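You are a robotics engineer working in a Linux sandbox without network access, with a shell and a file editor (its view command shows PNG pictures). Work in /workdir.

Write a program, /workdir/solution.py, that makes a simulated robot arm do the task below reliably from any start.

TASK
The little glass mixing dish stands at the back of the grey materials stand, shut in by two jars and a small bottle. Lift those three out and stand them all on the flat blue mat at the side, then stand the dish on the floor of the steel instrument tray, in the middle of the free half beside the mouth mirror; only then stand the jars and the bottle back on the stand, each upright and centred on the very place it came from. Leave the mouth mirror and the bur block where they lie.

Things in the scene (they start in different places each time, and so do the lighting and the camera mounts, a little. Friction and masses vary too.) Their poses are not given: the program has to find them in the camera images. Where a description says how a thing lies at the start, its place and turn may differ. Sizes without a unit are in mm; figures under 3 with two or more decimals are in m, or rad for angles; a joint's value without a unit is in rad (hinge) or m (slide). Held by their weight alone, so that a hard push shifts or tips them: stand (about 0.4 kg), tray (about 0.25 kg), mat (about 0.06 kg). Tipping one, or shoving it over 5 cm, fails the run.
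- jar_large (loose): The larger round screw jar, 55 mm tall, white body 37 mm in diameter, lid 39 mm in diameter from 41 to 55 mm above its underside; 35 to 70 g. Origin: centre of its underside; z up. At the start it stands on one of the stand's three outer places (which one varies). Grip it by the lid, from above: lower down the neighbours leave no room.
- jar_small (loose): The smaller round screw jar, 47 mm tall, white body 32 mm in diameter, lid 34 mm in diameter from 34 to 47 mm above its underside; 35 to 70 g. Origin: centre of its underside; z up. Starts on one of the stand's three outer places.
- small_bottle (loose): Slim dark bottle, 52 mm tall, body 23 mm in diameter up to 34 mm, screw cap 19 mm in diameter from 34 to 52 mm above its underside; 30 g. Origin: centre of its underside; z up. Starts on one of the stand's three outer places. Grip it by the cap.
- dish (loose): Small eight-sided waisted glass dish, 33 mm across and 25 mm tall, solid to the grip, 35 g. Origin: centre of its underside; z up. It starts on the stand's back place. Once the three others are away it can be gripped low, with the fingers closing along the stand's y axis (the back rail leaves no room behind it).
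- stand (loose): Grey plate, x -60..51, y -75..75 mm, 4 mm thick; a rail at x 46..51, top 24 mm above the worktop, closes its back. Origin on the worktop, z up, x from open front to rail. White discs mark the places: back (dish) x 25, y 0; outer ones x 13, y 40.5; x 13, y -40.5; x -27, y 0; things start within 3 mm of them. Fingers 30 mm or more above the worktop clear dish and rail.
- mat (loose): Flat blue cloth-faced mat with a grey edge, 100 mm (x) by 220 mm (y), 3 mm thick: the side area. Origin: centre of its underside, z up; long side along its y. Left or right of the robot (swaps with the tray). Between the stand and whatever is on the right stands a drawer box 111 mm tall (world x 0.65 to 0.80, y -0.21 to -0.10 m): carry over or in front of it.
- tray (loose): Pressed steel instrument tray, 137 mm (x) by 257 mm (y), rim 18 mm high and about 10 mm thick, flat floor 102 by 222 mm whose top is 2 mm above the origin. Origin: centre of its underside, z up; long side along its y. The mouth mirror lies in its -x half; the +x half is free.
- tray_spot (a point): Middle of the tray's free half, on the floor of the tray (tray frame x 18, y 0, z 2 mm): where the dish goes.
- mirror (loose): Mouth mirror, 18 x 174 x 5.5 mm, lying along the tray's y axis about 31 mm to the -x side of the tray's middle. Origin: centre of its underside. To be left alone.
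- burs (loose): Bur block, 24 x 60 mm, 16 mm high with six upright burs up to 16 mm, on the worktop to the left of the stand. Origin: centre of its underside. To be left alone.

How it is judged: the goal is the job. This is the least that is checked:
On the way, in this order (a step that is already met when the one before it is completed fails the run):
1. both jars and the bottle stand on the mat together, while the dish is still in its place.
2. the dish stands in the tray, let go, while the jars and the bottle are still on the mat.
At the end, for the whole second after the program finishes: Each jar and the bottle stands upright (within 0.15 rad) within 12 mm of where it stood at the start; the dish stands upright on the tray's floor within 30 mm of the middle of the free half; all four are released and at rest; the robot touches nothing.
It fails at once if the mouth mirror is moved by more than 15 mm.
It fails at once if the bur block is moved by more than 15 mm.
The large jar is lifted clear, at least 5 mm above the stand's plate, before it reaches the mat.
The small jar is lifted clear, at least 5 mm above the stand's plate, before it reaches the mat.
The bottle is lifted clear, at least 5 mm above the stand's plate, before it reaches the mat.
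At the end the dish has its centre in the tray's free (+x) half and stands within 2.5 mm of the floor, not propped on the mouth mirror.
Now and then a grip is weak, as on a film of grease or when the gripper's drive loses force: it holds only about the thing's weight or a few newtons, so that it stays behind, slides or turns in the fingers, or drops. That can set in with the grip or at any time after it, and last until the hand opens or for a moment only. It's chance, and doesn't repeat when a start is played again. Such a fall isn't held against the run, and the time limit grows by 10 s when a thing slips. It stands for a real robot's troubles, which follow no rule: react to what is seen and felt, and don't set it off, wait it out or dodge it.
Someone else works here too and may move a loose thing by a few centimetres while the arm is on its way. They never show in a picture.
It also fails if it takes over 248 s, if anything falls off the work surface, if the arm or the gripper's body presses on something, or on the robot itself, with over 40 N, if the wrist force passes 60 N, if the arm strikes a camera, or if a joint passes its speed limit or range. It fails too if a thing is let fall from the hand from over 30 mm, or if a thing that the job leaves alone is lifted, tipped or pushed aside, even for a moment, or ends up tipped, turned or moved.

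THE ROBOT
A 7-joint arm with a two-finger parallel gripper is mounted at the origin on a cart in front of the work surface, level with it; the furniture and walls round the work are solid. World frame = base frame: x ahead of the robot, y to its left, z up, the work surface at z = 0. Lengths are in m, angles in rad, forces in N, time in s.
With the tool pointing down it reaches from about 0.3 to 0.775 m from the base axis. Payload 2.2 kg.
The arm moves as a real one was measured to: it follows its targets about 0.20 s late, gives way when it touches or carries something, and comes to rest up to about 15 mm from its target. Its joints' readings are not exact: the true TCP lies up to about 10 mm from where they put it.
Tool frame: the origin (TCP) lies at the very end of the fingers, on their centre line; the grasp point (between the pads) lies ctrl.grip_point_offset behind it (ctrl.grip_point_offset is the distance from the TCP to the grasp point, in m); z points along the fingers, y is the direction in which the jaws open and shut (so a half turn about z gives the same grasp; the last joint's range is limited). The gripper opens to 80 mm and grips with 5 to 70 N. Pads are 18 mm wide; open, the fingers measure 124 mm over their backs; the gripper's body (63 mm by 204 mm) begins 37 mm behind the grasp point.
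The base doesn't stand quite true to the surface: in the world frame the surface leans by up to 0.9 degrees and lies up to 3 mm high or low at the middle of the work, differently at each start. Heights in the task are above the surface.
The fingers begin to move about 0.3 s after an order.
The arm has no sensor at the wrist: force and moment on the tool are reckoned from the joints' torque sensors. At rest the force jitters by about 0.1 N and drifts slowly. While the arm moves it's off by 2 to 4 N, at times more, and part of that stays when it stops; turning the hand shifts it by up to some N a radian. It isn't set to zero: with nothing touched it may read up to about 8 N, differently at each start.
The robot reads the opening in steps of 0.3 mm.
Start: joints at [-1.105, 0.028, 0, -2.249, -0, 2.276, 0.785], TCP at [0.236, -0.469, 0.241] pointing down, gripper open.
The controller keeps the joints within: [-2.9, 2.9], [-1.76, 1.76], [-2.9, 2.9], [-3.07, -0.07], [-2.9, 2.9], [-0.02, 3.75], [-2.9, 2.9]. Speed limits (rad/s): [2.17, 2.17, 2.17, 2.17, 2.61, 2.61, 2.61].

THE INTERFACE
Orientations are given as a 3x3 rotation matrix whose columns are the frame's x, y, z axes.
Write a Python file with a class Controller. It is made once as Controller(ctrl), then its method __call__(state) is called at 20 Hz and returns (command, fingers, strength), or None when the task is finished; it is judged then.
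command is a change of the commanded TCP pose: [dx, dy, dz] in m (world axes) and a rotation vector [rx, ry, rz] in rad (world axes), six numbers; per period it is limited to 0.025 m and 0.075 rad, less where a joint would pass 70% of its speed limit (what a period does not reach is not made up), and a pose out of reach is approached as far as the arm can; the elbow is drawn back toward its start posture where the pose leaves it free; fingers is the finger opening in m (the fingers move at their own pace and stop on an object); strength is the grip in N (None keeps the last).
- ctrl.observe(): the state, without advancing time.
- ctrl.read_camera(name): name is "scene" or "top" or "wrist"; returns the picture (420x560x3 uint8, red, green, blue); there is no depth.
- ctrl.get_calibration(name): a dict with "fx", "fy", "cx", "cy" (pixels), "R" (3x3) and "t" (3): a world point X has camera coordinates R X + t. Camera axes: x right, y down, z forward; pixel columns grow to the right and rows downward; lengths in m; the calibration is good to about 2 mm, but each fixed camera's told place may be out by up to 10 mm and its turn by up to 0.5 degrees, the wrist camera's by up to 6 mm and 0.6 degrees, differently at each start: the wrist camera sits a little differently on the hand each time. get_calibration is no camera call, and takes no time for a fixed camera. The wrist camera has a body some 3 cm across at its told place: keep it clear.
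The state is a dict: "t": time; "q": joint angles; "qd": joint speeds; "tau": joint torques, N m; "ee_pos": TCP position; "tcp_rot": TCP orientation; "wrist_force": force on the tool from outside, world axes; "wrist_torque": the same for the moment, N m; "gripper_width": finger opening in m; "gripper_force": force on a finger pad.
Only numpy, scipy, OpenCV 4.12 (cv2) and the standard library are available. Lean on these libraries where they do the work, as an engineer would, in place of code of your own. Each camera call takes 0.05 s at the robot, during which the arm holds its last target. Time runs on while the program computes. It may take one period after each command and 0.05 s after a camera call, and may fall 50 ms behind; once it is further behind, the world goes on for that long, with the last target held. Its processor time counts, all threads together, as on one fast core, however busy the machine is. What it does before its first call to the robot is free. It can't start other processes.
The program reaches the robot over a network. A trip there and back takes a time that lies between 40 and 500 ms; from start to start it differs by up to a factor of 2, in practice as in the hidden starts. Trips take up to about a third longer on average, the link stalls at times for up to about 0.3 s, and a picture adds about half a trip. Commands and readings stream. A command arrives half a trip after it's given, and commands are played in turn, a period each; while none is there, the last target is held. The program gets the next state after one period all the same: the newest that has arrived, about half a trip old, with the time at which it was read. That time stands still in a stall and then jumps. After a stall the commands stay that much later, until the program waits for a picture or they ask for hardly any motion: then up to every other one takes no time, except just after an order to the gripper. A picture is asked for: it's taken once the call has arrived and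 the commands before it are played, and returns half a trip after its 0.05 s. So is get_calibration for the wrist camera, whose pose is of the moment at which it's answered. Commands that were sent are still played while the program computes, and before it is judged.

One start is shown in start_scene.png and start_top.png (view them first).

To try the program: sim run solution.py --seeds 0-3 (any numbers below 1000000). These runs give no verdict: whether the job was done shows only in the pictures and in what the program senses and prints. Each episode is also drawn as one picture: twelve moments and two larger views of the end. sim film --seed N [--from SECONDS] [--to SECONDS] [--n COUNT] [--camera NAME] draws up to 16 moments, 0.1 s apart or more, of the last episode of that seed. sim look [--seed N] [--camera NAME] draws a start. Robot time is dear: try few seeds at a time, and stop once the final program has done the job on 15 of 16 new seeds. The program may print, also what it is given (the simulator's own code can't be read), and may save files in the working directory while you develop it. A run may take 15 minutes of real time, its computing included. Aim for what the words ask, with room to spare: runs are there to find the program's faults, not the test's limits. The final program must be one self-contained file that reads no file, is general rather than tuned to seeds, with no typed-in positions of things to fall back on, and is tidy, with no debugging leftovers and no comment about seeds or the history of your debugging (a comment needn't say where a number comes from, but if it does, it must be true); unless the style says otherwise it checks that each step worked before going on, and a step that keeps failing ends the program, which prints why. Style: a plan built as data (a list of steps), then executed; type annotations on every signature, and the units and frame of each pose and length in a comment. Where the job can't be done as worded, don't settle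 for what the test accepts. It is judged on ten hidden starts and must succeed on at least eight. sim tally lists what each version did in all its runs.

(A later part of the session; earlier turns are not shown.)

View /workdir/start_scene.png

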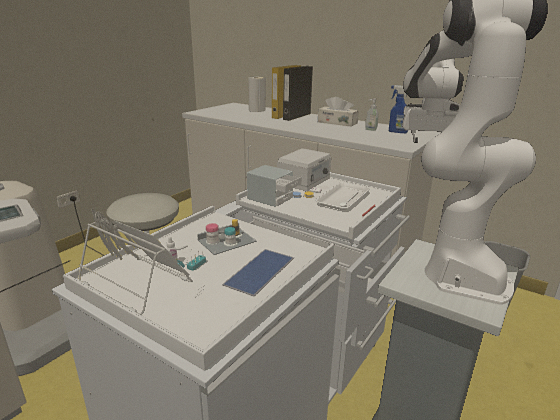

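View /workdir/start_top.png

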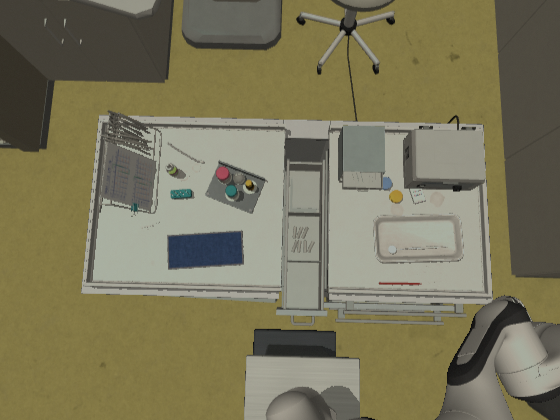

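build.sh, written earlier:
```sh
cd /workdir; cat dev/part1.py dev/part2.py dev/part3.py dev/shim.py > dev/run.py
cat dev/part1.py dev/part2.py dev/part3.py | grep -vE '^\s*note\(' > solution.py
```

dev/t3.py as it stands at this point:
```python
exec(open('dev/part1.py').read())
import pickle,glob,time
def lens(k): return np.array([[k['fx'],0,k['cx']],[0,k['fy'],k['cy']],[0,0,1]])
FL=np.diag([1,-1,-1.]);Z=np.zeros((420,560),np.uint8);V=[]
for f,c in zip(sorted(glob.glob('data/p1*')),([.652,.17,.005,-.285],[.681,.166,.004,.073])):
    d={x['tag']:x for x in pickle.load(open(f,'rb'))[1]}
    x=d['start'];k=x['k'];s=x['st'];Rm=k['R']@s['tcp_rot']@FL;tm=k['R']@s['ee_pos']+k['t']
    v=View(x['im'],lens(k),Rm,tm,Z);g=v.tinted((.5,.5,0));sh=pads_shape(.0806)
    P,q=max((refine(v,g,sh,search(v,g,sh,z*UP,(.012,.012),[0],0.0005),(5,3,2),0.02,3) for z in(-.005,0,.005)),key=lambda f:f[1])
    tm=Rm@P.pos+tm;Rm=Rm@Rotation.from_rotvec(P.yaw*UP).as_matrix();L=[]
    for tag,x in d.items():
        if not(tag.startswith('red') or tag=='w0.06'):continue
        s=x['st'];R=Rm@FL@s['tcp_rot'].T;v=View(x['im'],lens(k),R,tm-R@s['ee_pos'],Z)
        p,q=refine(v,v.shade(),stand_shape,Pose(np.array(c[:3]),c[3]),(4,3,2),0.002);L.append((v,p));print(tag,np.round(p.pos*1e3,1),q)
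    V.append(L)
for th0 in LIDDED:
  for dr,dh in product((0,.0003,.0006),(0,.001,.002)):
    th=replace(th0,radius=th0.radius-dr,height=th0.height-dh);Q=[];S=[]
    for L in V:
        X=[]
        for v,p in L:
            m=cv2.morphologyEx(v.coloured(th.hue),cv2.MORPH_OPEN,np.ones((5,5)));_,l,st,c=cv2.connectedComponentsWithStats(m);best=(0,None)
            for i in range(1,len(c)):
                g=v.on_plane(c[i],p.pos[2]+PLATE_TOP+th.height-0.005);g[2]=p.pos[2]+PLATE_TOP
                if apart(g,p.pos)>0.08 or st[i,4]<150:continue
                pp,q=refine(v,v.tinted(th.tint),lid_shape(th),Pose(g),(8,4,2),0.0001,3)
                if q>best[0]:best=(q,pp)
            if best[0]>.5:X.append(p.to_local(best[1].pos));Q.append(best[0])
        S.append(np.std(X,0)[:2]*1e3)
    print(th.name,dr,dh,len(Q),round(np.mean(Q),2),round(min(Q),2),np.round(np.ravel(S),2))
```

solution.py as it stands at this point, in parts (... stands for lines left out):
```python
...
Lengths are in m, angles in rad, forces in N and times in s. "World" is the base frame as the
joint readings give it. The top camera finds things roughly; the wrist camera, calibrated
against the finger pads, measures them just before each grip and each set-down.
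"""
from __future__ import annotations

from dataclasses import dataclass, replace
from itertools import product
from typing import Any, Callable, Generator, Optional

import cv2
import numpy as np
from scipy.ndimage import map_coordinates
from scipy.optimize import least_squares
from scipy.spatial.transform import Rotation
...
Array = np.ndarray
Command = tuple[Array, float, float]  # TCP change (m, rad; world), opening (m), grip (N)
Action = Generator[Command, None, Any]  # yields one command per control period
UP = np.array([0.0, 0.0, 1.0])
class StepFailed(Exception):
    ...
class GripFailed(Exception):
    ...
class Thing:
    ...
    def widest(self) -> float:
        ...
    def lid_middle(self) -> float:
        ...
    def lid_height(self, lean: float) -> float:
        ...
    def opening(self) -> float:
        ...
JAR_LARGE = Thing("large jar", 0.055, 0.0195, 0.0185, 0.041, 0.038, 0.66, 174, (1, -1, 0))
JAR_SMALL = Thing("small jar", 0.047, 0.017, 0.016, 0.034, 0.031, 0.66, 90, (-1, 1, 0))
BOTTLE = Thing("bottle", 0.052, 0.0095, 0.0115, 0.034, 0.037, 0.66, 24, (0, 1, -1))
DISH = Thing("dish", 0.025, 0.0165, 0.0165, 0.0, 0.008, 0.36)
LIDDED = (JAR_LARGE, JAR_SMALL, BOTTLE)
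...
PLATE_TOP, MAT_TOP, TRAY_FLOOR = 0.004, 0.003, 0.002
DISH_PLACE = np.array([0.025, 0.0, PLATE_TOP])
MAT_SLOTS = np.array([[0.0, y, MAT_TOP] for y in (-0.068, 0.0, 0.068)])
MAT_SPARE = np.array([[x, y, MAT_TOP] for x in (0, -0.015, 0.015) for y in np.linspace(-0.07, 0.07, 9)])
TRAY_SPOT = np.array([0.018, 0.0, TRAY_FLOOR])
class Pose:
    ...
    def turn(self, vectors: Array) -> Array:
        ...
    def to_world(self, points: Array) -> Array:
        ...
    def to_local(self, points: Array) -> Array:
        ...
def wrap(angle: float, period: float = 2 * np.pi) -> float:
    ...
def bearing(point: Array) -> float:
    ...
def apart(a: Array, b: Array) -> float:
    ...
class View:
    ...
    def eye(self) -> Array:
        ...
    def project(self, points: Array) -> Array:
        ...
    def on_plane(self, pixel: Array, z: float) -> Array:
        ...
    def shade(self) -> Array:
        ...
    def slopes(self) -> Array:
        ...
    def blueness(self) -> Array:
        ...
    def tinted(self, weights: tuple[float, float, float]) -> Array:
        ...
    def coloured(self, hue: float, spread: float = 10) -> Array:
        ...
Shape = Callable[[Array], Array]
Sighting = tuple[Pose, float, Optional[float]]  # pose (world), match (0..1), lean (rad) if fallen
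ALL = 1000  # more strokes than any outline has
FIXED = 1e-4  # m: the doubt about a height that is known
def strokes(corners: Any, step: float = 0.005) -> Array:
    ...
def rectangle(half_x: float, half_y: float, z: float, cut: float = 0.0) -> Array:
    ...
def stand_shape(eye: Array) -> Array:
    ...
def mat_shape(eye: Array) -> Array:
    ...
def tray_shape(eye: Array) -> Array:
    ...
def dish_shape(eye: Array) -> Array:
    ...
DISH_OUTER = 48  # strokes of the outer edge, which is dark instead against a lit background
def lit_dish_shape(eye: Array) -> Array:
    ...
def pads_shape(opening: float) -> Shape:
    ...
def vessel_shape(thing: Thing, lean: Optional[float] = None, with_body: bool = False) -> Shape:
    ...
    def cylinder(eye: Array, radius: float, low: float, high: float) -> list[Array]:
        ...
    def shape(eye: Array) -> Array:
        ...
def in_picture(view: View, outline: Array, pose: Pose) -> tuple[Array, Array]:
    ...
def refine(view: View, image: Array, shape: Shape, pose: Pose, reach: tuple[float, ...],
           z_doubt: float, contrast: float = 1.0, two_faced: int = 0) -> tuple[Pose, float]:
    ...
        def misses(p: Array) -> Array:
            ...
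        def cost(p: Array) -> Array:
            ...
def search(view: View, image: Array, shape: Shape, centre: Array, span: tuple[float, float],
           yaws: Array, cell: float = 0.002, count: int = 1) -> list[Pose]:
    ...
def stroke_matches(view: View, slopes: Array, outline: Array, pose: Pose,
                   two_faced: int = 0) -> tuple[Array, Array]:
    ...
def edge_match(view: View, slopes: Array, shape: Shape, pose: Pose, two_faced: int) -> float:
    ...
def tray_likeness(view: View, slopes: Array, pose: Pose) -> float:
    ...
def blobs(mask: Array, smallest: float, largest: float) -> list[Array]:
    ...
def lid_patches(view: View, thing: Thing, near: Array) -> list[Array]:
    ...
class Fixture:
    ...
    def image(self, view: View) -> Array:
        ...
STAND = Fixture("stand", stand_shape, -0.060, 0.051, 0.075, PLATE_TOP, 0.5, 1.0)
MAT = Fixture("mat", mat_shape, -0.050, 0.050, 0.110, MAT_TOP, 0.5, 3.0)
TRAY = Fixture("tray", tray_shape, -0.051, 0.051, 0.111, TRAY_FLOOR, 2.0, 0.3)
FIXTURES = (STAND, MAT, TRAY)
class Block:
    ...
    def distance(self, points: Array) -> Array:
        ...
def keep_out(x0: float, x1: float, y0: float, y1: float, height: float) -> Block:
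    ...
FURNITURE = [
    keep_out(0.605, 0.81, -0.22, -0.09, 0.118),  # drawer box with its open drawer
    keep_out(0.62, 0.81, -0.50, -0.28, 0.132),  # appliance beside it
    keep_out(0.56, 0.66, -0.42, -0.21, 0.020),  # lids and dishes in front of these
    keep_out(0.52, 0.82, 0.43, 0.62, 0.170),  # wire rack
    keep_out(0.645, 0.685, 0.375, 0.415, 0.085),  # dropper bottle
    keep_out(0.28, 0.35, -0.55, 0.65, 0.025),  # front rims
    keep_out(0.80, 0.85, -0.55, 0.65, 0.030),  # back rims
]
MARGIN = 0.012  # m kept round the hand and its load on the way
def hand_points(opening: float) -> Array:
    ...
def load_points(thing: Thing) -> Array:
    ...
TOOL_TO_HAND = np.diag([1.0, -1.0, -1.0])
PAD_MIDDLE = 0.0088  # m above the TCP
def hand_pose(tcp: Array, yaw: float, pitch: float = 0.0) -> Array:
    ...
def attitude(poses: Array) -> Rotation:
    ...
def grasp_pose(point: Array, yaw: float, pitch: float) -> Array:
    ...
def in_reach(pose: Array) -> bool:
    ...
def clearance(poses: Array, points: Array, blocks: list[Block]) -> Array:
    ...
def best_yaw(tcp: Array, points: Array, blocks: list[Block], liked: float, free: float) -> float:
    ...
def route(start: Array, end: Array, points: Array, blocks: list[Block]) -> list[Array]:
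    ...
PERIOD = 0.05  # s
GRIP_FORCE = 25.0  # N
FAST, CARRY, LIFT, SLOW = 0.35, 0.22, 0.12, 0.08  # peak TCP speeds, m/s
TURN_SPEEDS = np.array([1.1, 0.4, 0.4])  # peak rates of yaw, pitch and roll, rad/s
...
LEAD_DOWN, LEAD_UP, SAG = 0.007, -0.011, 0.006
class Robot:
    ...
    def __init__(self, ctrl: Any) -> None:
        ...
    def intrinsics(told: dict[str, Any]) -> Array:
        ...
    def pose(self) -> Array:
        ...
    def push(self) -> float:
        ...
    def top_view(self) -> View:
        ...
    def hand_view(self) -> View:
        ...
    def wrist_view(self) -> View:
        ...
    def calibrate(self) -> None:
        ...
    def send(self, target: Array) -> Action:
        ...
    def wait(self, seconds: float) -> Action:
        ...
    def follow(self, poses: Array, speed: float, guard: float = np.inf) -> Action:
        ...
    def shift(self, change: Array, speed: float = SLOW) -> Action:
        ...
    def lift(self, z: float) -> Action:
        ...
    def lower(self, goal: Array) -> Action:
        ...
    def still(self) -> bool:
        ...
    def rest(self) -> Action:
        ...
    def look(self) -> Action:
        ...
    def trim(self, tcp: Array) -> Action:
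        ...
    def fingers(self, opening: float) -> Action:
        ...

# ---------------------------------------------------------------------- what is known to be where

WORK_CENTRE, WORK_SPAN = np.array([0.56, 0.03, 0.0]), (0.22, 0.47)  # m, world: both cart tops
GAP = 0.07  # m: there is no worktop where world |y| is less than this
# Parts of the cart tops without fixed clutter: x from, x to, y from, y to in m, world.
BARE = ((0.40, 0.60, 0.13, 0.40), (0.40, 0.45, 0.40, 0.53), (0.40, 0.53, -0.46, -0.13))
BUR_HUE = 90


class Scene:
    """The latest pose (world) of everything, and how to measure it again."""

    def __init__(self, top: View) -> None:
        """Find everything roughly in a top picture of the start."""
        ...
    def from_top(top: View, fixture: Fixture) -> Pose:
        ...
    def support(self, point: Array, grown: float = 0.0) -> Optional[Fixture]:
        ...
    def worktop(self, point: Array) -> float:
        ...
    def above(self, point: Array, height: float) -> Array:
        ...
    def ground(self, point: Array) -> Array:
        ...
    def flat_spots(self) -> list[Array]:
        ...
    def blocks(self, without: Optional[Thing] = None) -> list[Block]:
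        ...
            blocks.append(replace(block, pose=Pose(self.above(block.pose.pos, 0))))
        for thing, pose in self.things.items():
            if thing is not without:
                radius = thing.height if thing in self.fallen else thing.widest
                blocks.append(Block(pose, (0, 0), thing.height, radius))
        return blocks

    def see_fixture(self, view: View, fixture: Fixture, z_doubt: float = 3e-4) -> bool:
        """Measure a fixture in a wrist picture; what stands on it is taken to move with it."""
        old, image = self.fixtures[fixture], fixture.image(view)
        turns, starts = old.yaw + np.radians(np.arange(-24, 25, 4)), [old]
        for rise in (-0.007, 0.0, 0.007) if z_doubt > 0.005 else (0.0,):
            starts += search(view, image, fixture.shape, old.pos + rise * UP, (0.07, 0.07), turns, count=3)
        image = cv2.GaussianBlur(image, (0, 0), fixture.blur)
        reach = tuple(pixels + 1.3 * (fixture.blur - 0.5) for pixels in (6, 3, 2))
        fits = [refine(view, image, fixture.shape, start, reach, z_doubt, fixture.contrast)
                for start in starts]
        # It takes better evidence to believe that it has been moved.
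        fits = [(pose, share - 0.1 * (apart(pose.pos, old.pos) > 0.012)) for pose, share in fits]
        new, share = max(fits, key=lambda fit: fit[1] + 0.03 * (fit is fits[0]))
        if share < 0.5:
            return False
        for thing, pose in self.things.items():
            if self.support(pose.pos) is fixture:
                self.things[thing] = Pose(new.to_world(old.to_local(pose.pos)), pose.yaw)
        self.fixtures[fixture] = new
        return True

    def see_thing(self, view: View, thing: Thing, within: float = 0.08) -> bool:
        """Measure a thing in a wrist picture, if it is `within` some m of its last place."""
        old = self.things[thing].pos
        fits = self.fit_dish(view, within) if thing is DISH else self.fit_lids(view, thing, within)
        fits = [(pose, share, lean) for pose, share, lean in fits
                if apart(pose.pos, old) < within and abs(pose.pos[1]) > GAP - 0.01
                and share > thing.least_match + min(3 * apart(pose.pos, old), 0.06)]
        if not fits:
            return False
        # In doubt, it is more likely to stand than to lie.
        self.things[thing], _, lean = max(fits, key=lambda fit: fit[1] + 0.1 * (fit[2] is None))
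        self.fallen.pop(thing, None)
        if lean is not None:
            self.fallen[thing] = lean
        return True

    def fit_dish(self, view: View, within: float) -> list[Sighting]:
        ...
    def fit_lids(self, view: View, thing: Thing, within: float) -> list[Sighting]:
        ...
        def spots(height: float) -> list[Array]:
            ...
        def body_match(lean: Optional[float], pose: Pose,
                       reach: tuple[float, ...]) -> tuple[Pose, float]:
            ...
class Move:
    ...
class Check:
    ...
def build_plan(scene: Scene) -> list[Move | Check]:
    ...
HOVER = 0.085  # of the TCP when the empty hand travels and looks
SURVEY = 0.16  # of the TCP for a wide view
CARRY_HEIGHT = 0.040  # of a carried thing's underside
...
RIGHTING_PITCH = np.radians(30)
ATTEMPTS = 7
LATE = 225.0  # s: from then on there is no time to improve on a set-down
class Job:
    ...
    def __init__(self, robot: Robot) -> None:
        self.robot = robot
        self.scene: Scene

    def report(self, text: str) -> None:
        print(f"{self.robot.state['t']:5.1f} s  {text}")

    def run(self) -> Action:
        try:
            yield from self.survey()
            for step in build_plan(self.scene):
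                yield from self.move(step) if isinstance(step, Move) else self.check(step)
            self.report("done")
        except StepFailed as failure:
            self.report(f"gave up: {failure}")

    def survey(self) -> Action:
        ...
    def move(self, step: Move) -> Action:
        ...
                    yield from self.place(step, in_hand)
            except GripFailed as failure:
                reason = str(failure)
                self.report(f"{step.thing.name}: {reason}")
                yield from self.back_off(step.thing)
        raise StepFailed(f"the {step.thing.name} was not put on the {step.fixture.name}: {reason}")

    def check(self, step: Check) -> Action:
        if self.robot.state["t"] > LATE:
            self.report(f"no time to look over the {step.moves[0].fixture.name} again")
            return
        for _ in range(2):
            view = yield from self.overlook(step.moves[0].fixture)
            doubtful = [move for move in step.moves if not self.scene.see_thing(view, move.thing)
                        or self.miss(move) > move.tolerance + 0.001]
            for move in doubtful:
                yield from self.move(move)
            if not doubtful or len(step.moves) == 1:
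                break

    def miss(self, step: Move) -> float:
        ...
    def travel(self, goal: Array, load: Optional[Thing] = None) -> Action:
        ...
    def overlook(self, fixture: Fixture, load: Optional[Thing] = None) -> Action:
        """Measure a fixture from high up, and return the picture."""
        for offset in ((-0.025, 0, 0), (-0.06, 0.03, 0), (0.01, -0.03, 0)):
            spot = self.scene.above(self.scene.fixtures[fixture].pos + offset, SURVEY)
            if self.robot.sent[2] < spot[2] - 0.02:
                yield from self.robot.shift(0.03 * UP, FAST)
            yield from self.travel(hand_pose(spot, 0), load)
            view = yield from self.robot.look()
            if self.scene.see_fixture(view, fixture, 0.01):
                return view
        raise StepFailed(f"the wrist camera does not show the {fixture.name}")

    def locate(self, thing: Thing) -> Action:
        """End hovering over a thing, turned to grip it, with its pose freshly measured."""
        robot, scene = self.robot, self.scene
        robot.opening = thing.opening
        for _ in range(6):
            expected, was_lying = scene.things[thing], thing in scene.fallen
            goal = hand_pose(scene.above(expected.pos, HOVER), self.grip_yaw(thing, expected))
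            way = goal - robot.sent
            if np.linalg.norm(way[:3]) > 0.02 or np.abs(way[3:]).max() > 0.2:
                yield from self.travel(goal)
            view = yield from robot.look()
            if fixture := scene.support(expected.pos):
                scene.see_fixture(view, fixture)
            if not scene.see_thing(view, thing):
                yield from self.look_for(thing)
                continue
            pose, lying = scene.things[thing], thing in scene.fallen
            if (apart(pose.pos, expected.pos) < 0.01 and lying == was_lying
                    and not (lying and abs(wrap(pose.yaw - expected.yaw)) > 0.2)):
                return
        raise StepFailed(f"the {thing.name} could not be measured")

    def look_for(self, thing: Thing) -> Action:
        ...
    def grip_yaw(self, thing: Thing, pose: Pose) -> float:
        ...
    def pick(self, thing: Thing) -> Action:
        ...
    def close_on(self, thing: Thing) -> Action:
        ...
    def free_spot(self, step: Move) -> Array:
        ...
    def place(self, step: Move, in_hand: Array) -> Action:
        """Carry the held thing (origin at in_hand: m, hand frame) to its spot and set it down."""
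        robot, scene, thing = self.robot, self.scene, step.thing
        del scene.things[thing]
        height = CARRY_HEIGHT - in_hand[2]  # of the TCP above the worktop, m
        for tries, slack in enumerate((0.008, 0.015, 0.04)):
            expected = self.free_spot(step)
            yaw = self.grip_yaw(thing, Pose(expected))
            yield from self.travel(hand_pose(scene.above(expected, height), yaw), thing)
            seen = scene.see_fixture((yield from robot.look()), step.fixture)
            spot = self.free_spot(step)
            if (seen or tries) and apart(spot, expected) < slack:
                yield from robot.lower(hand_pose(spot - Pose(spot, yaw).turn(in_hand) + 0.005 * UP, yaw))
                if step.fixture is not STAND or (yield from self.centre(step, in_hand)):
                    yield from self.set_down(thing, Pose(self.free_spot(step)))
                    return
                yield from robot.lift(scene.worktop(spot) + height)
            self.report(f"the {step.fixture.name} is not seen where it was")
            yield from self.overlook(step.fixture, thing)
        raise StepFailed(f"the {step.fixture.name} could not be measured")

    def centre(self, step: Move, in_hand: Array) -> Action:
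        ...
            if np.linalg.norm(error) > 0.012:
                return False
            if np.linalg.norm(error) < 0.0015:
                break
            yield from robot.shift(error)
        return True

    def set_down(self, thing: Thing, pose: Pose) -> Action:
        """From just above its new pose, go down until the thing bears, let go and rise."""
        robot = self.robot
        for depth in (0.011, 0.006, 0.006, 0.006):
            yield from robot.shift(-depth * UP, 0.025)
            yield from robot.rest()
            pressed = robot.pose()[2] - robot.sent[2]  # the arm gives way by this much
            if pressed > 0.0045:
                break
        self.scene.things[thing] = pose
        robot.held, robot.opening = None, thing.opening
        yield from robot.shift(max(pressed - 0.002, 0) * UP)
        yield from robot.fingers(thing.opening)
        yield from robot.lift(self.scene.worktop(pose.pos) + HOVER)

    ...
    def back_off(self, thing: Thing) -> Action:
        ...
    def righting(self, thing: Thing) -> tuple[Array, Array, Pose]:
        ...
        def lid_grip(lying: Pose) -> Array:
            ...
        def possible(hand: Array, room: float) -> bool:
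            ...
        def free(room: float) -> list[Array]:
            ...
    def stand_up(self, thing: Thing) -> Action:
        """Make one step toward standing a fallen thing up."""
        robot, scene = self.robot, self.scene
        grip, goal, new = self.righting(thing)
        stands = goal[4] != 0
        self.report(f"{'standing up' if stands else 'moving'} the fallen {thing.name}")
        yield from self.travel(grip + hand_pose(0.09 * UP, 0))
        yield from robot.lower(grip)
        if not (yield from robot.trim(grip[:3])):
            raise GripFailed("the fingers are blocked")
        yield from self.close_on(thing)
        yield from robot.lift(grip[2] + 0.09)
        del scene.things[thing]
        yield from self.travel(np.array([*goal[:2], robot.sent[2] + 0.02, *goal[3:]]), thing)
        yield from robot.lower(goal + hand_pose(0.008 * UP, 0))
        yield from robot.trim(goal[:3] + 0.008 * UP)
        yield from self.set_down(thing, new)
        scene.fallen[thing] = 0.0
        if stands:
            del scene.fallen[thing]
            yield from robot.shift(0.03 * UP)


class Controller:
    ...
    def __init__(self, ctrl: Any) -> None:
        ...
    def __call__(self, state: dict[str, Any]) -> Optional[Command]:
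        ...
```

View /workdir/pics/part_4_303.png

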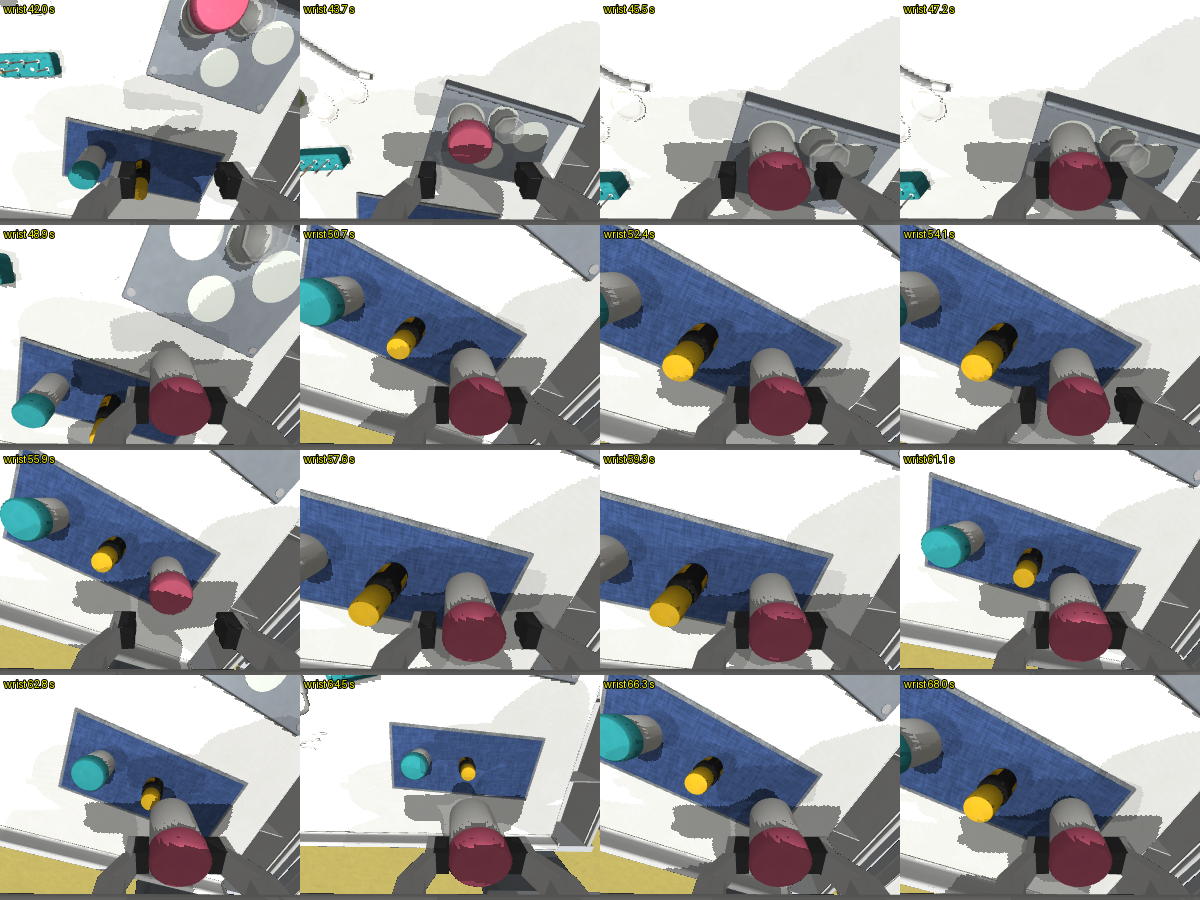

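```bash
cd /workdir && python3 - <<'E'
def sub(f,a,b):
    s=open(f).read();assert s.count(a)==1,(f,a,s.count(a));open(f,'w').write(s.replace(a,b))
sub('dev/part1.py','from itertools import product','from enum import Enum, auto\nfrom itertools import product')
f='dev/part3.py'
s=open(f).read()
a=s.index('    def see_fixture(');b=s.index('    def see_thing(')
s=s[:a]+'''    def see_fixture(self, view: View, fixture: Fixture, wide: bool = False) -> Seen:
        """Measure a fixture in a wrist picture; what stands on it is taken to move with it.

        A close picture shows only part of it, so it takes a wide one to settle its height or
        to follow it when it has been moved.
        """
        old, image = self.fixtures[fixture], fixture.image(view)
        turns, starts = old.yaw + np.radians(np.arange(-24, 25, 4)), [old]
        for rise in (-0.007, 0.0, 0.007) if wide else (0.0,):
            starts += search(view, image, fixture.shape, old.pos + rise * UP, (0.07, 0.07), turns,
                             count=3)
        image = cv2.GaussianBlur(image, (0, 0), fixture.blur)
        reach = tuple(pixels + 1.3 * (fixture.blur - 0.5) for pixels in (6, 3, 2))
        fits = [refine(view, image, fixture.shape, start, reach, 0.01 if wide else 3e-4,
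                       fixture.contrast) for start in starts]
        fits = [(pose, share - 0.1 * (apart(pose.pos, old.pos) > MOVED_BY)) for pose, share in fits]
        new, share = max(fits, key=lambda fit: fit[1] + 0.03 * (fit is fits[0]))
        note("fixture", fixture.name, new.pos, np.degrees(new.yaw), "moved", new.pos - old.pos, "share", [round(f[1], 2) for f in fits])
        if share < 0.5:
            return Seen.NOT
        if not wide and apart(new.pos, old.pos) > MOVED_BY:
            return Seen.ELSEWHERE
        for thing, pose in self.things.items():
            if self.support(pose.pos) is fixture:
                self.things[thing] = Pose(new.to_world(old.to_local(pose.pos)), pose.yaw)
        self.fixtures[fixture] = new
        return Seen.MEASURED

'''+s[b:]
a=s.index('        for tries, slack in enumerate(');b=s.index('    def set_down(')
s=s[:a]+'''        for overlooked in (False, True):
            spot = self.free_spot(step)
            yaw = self.grip_yaw(thing, Pose(spot))
            yield from self.travel(hand_pose(scene.above(spot, height), yaw), thing)
            if scene.see_fixture((yield from robot.look()), step.fixture) is Seen.MEASURED or overlooked:
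                spot = self.free_spot(step)
                tcp = spot - Pose(spot, yaw).turn(in_hand) + 0.005 * UP
                yield from robot.lower(hand_pose(tcp, yaw))
                if step.fixture is not STAND or (yield from self.centre(step, in_hand)) or overlooked:
                    break
                yield from robot.lift(scene.worktop(spot) + height)
            self.report(f"the {step.fixture.name} is not seen where it was")
            yield from self.overlook(step.fixture, thing)
        yield from self.set_down(thing, Pose(self.free_spot(step)))

    def centre(self, step: Move, in_hand: Array) -> Action:
        """Just above its spot, trim the held thing's place; False if the fixture seems moved."""
        robot = self.robot
        for _ in range(2):
            seen = self.scene.see_fixture((yield from robot.look()), step.fixture)
            hand = robot.pose()
            error = (self.free_spot(step) - attitude(hand).apply(in_hand) - hand[:3]) * (1, 1, 0)
            note("low", -error)
            if np.linalg.norm(error) < 0.0015:
                break
            yield from robot.shift(error)
        return seen is not Seen.ELSEWHERE

'''+s[b:]
open(f,'w').write(s)
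sub(f,'''BUR_HUE = 90
''','''BUR_HUE = 90  # of the bur block
MOVED_BY = 0.012  # m: a fixture seen farther than this from its last place has been moved


class Seen(Enum):
    """What a picture shows of a fixture."""

    NOT = auto()
    MEASURED = auto()
    ELSEWHERE = auto()
''')
sub(f,'if self.scene.see_fixture(view, fixture, 0.01):','if self.scene.see_fixture(view, fixture, wide=True) is Seen.MEASURED:')
sub(f,'''        robot.opening = thing.opening
        for _ in range(6):''','''        robot.opening, overlooked = thing.opening, False
        for _ in range(6):''')
sub(f,'''            if fixture := scene.support(expected.pos):
                scene.see_fixture(view, fixture)
''','''            fixture = scene.support(expected.pos)
            if fixture and scene.see_fixture(view, fixture) is Seen.ELSEWHERE and not overlooked:
                self.report(f"the {fixture.name} is not seen where it was")
                yield from self.overlook(fixture)
                overlooked = True
                continue
''')
sub(f,'''    def check(self, step: Check) -> Action:
''','''    def check(self, step: Check) -> Action:
        """Look over the fixture, and go back to each thing that is not seen on its spot."""
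''')
sub(f,'''    def run(self) -> Action:
''','''    def run(self) -> Action:
        """The whole job; a step that keeps failing ends it."""
''')
sub(f,'''        yield from robot.trim(goal[:3] + 0.008 * UP)
''','''        yield from robot.trim(goal[:3] + 0.008 * UP)
''')
E
sh dev/build.sh;  awk 'length>105{print NR": "length}' solution.py; sim run dev/run.py --seeds 303,208 | grep -v printed
```

```text
seed 303: ran (143.1 s, 7.18 s of it while the program computed)
  peaks (forces smoothed over 0.04 s; joint_speed as a share of its limit): {'wrist_N': 4.54, 'joint_speed': 0.54}
    saved data/r2185196_442
     26.8 s  the small jar stands on the mat, 2.7 mm from its spot
     41.7 s  the bottle stands on the mat, 2.5 mm from its spot
     56.5 s  the mat is not seen where it was
     61.0 s  the large jar stands on the mat, 3.2 mm from its spot
     81.8 s  the dish stands on the tray, 2.3 mm from its spot
     99.4 s  the large jar stands on the stand, 1.3 mm from its spot
    116.0 s  the bottle stands on the stand, 2.3 mm from its spot
    133.3 s  the small jar stands on the stand, 1.0 mm from its spot
    141.2 s  done
seed 208: ran (137.17 s, 6.51 s of it while the program computed)
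  peaks (forces smoothed over 0.04 s; joint_speed as a share of its limit): {'wrist_N': 5.49, 'joint_speed': 0.49}
    saved data/r2185209_604
     25.8 s  the bottle stands on the mat, 3.2 mm from its spot
     40.9 s  the small jar stands on the mat, 3.9 mm from its spot
     56.5 s  the large jar stands on the mat, 4.9 mm from its spot
     76.0 s  the dish stands on the tray, 2.6 mm from its spot
     95.2 s  the large jar stands on the stand, 0.6 mm from its spot
    112.2 s  the small jar stands on the stand, 0.6 mm from its spot
    129.0 s  the bottle stands on the stand, 2.6 mm from its spot
    135.2 s  done
seed 208 drawn, picture: /workdir/pics/film_38_208.png
seed 303 drawn, picture: /workdir/pics/film_38_303.png
2 run
```

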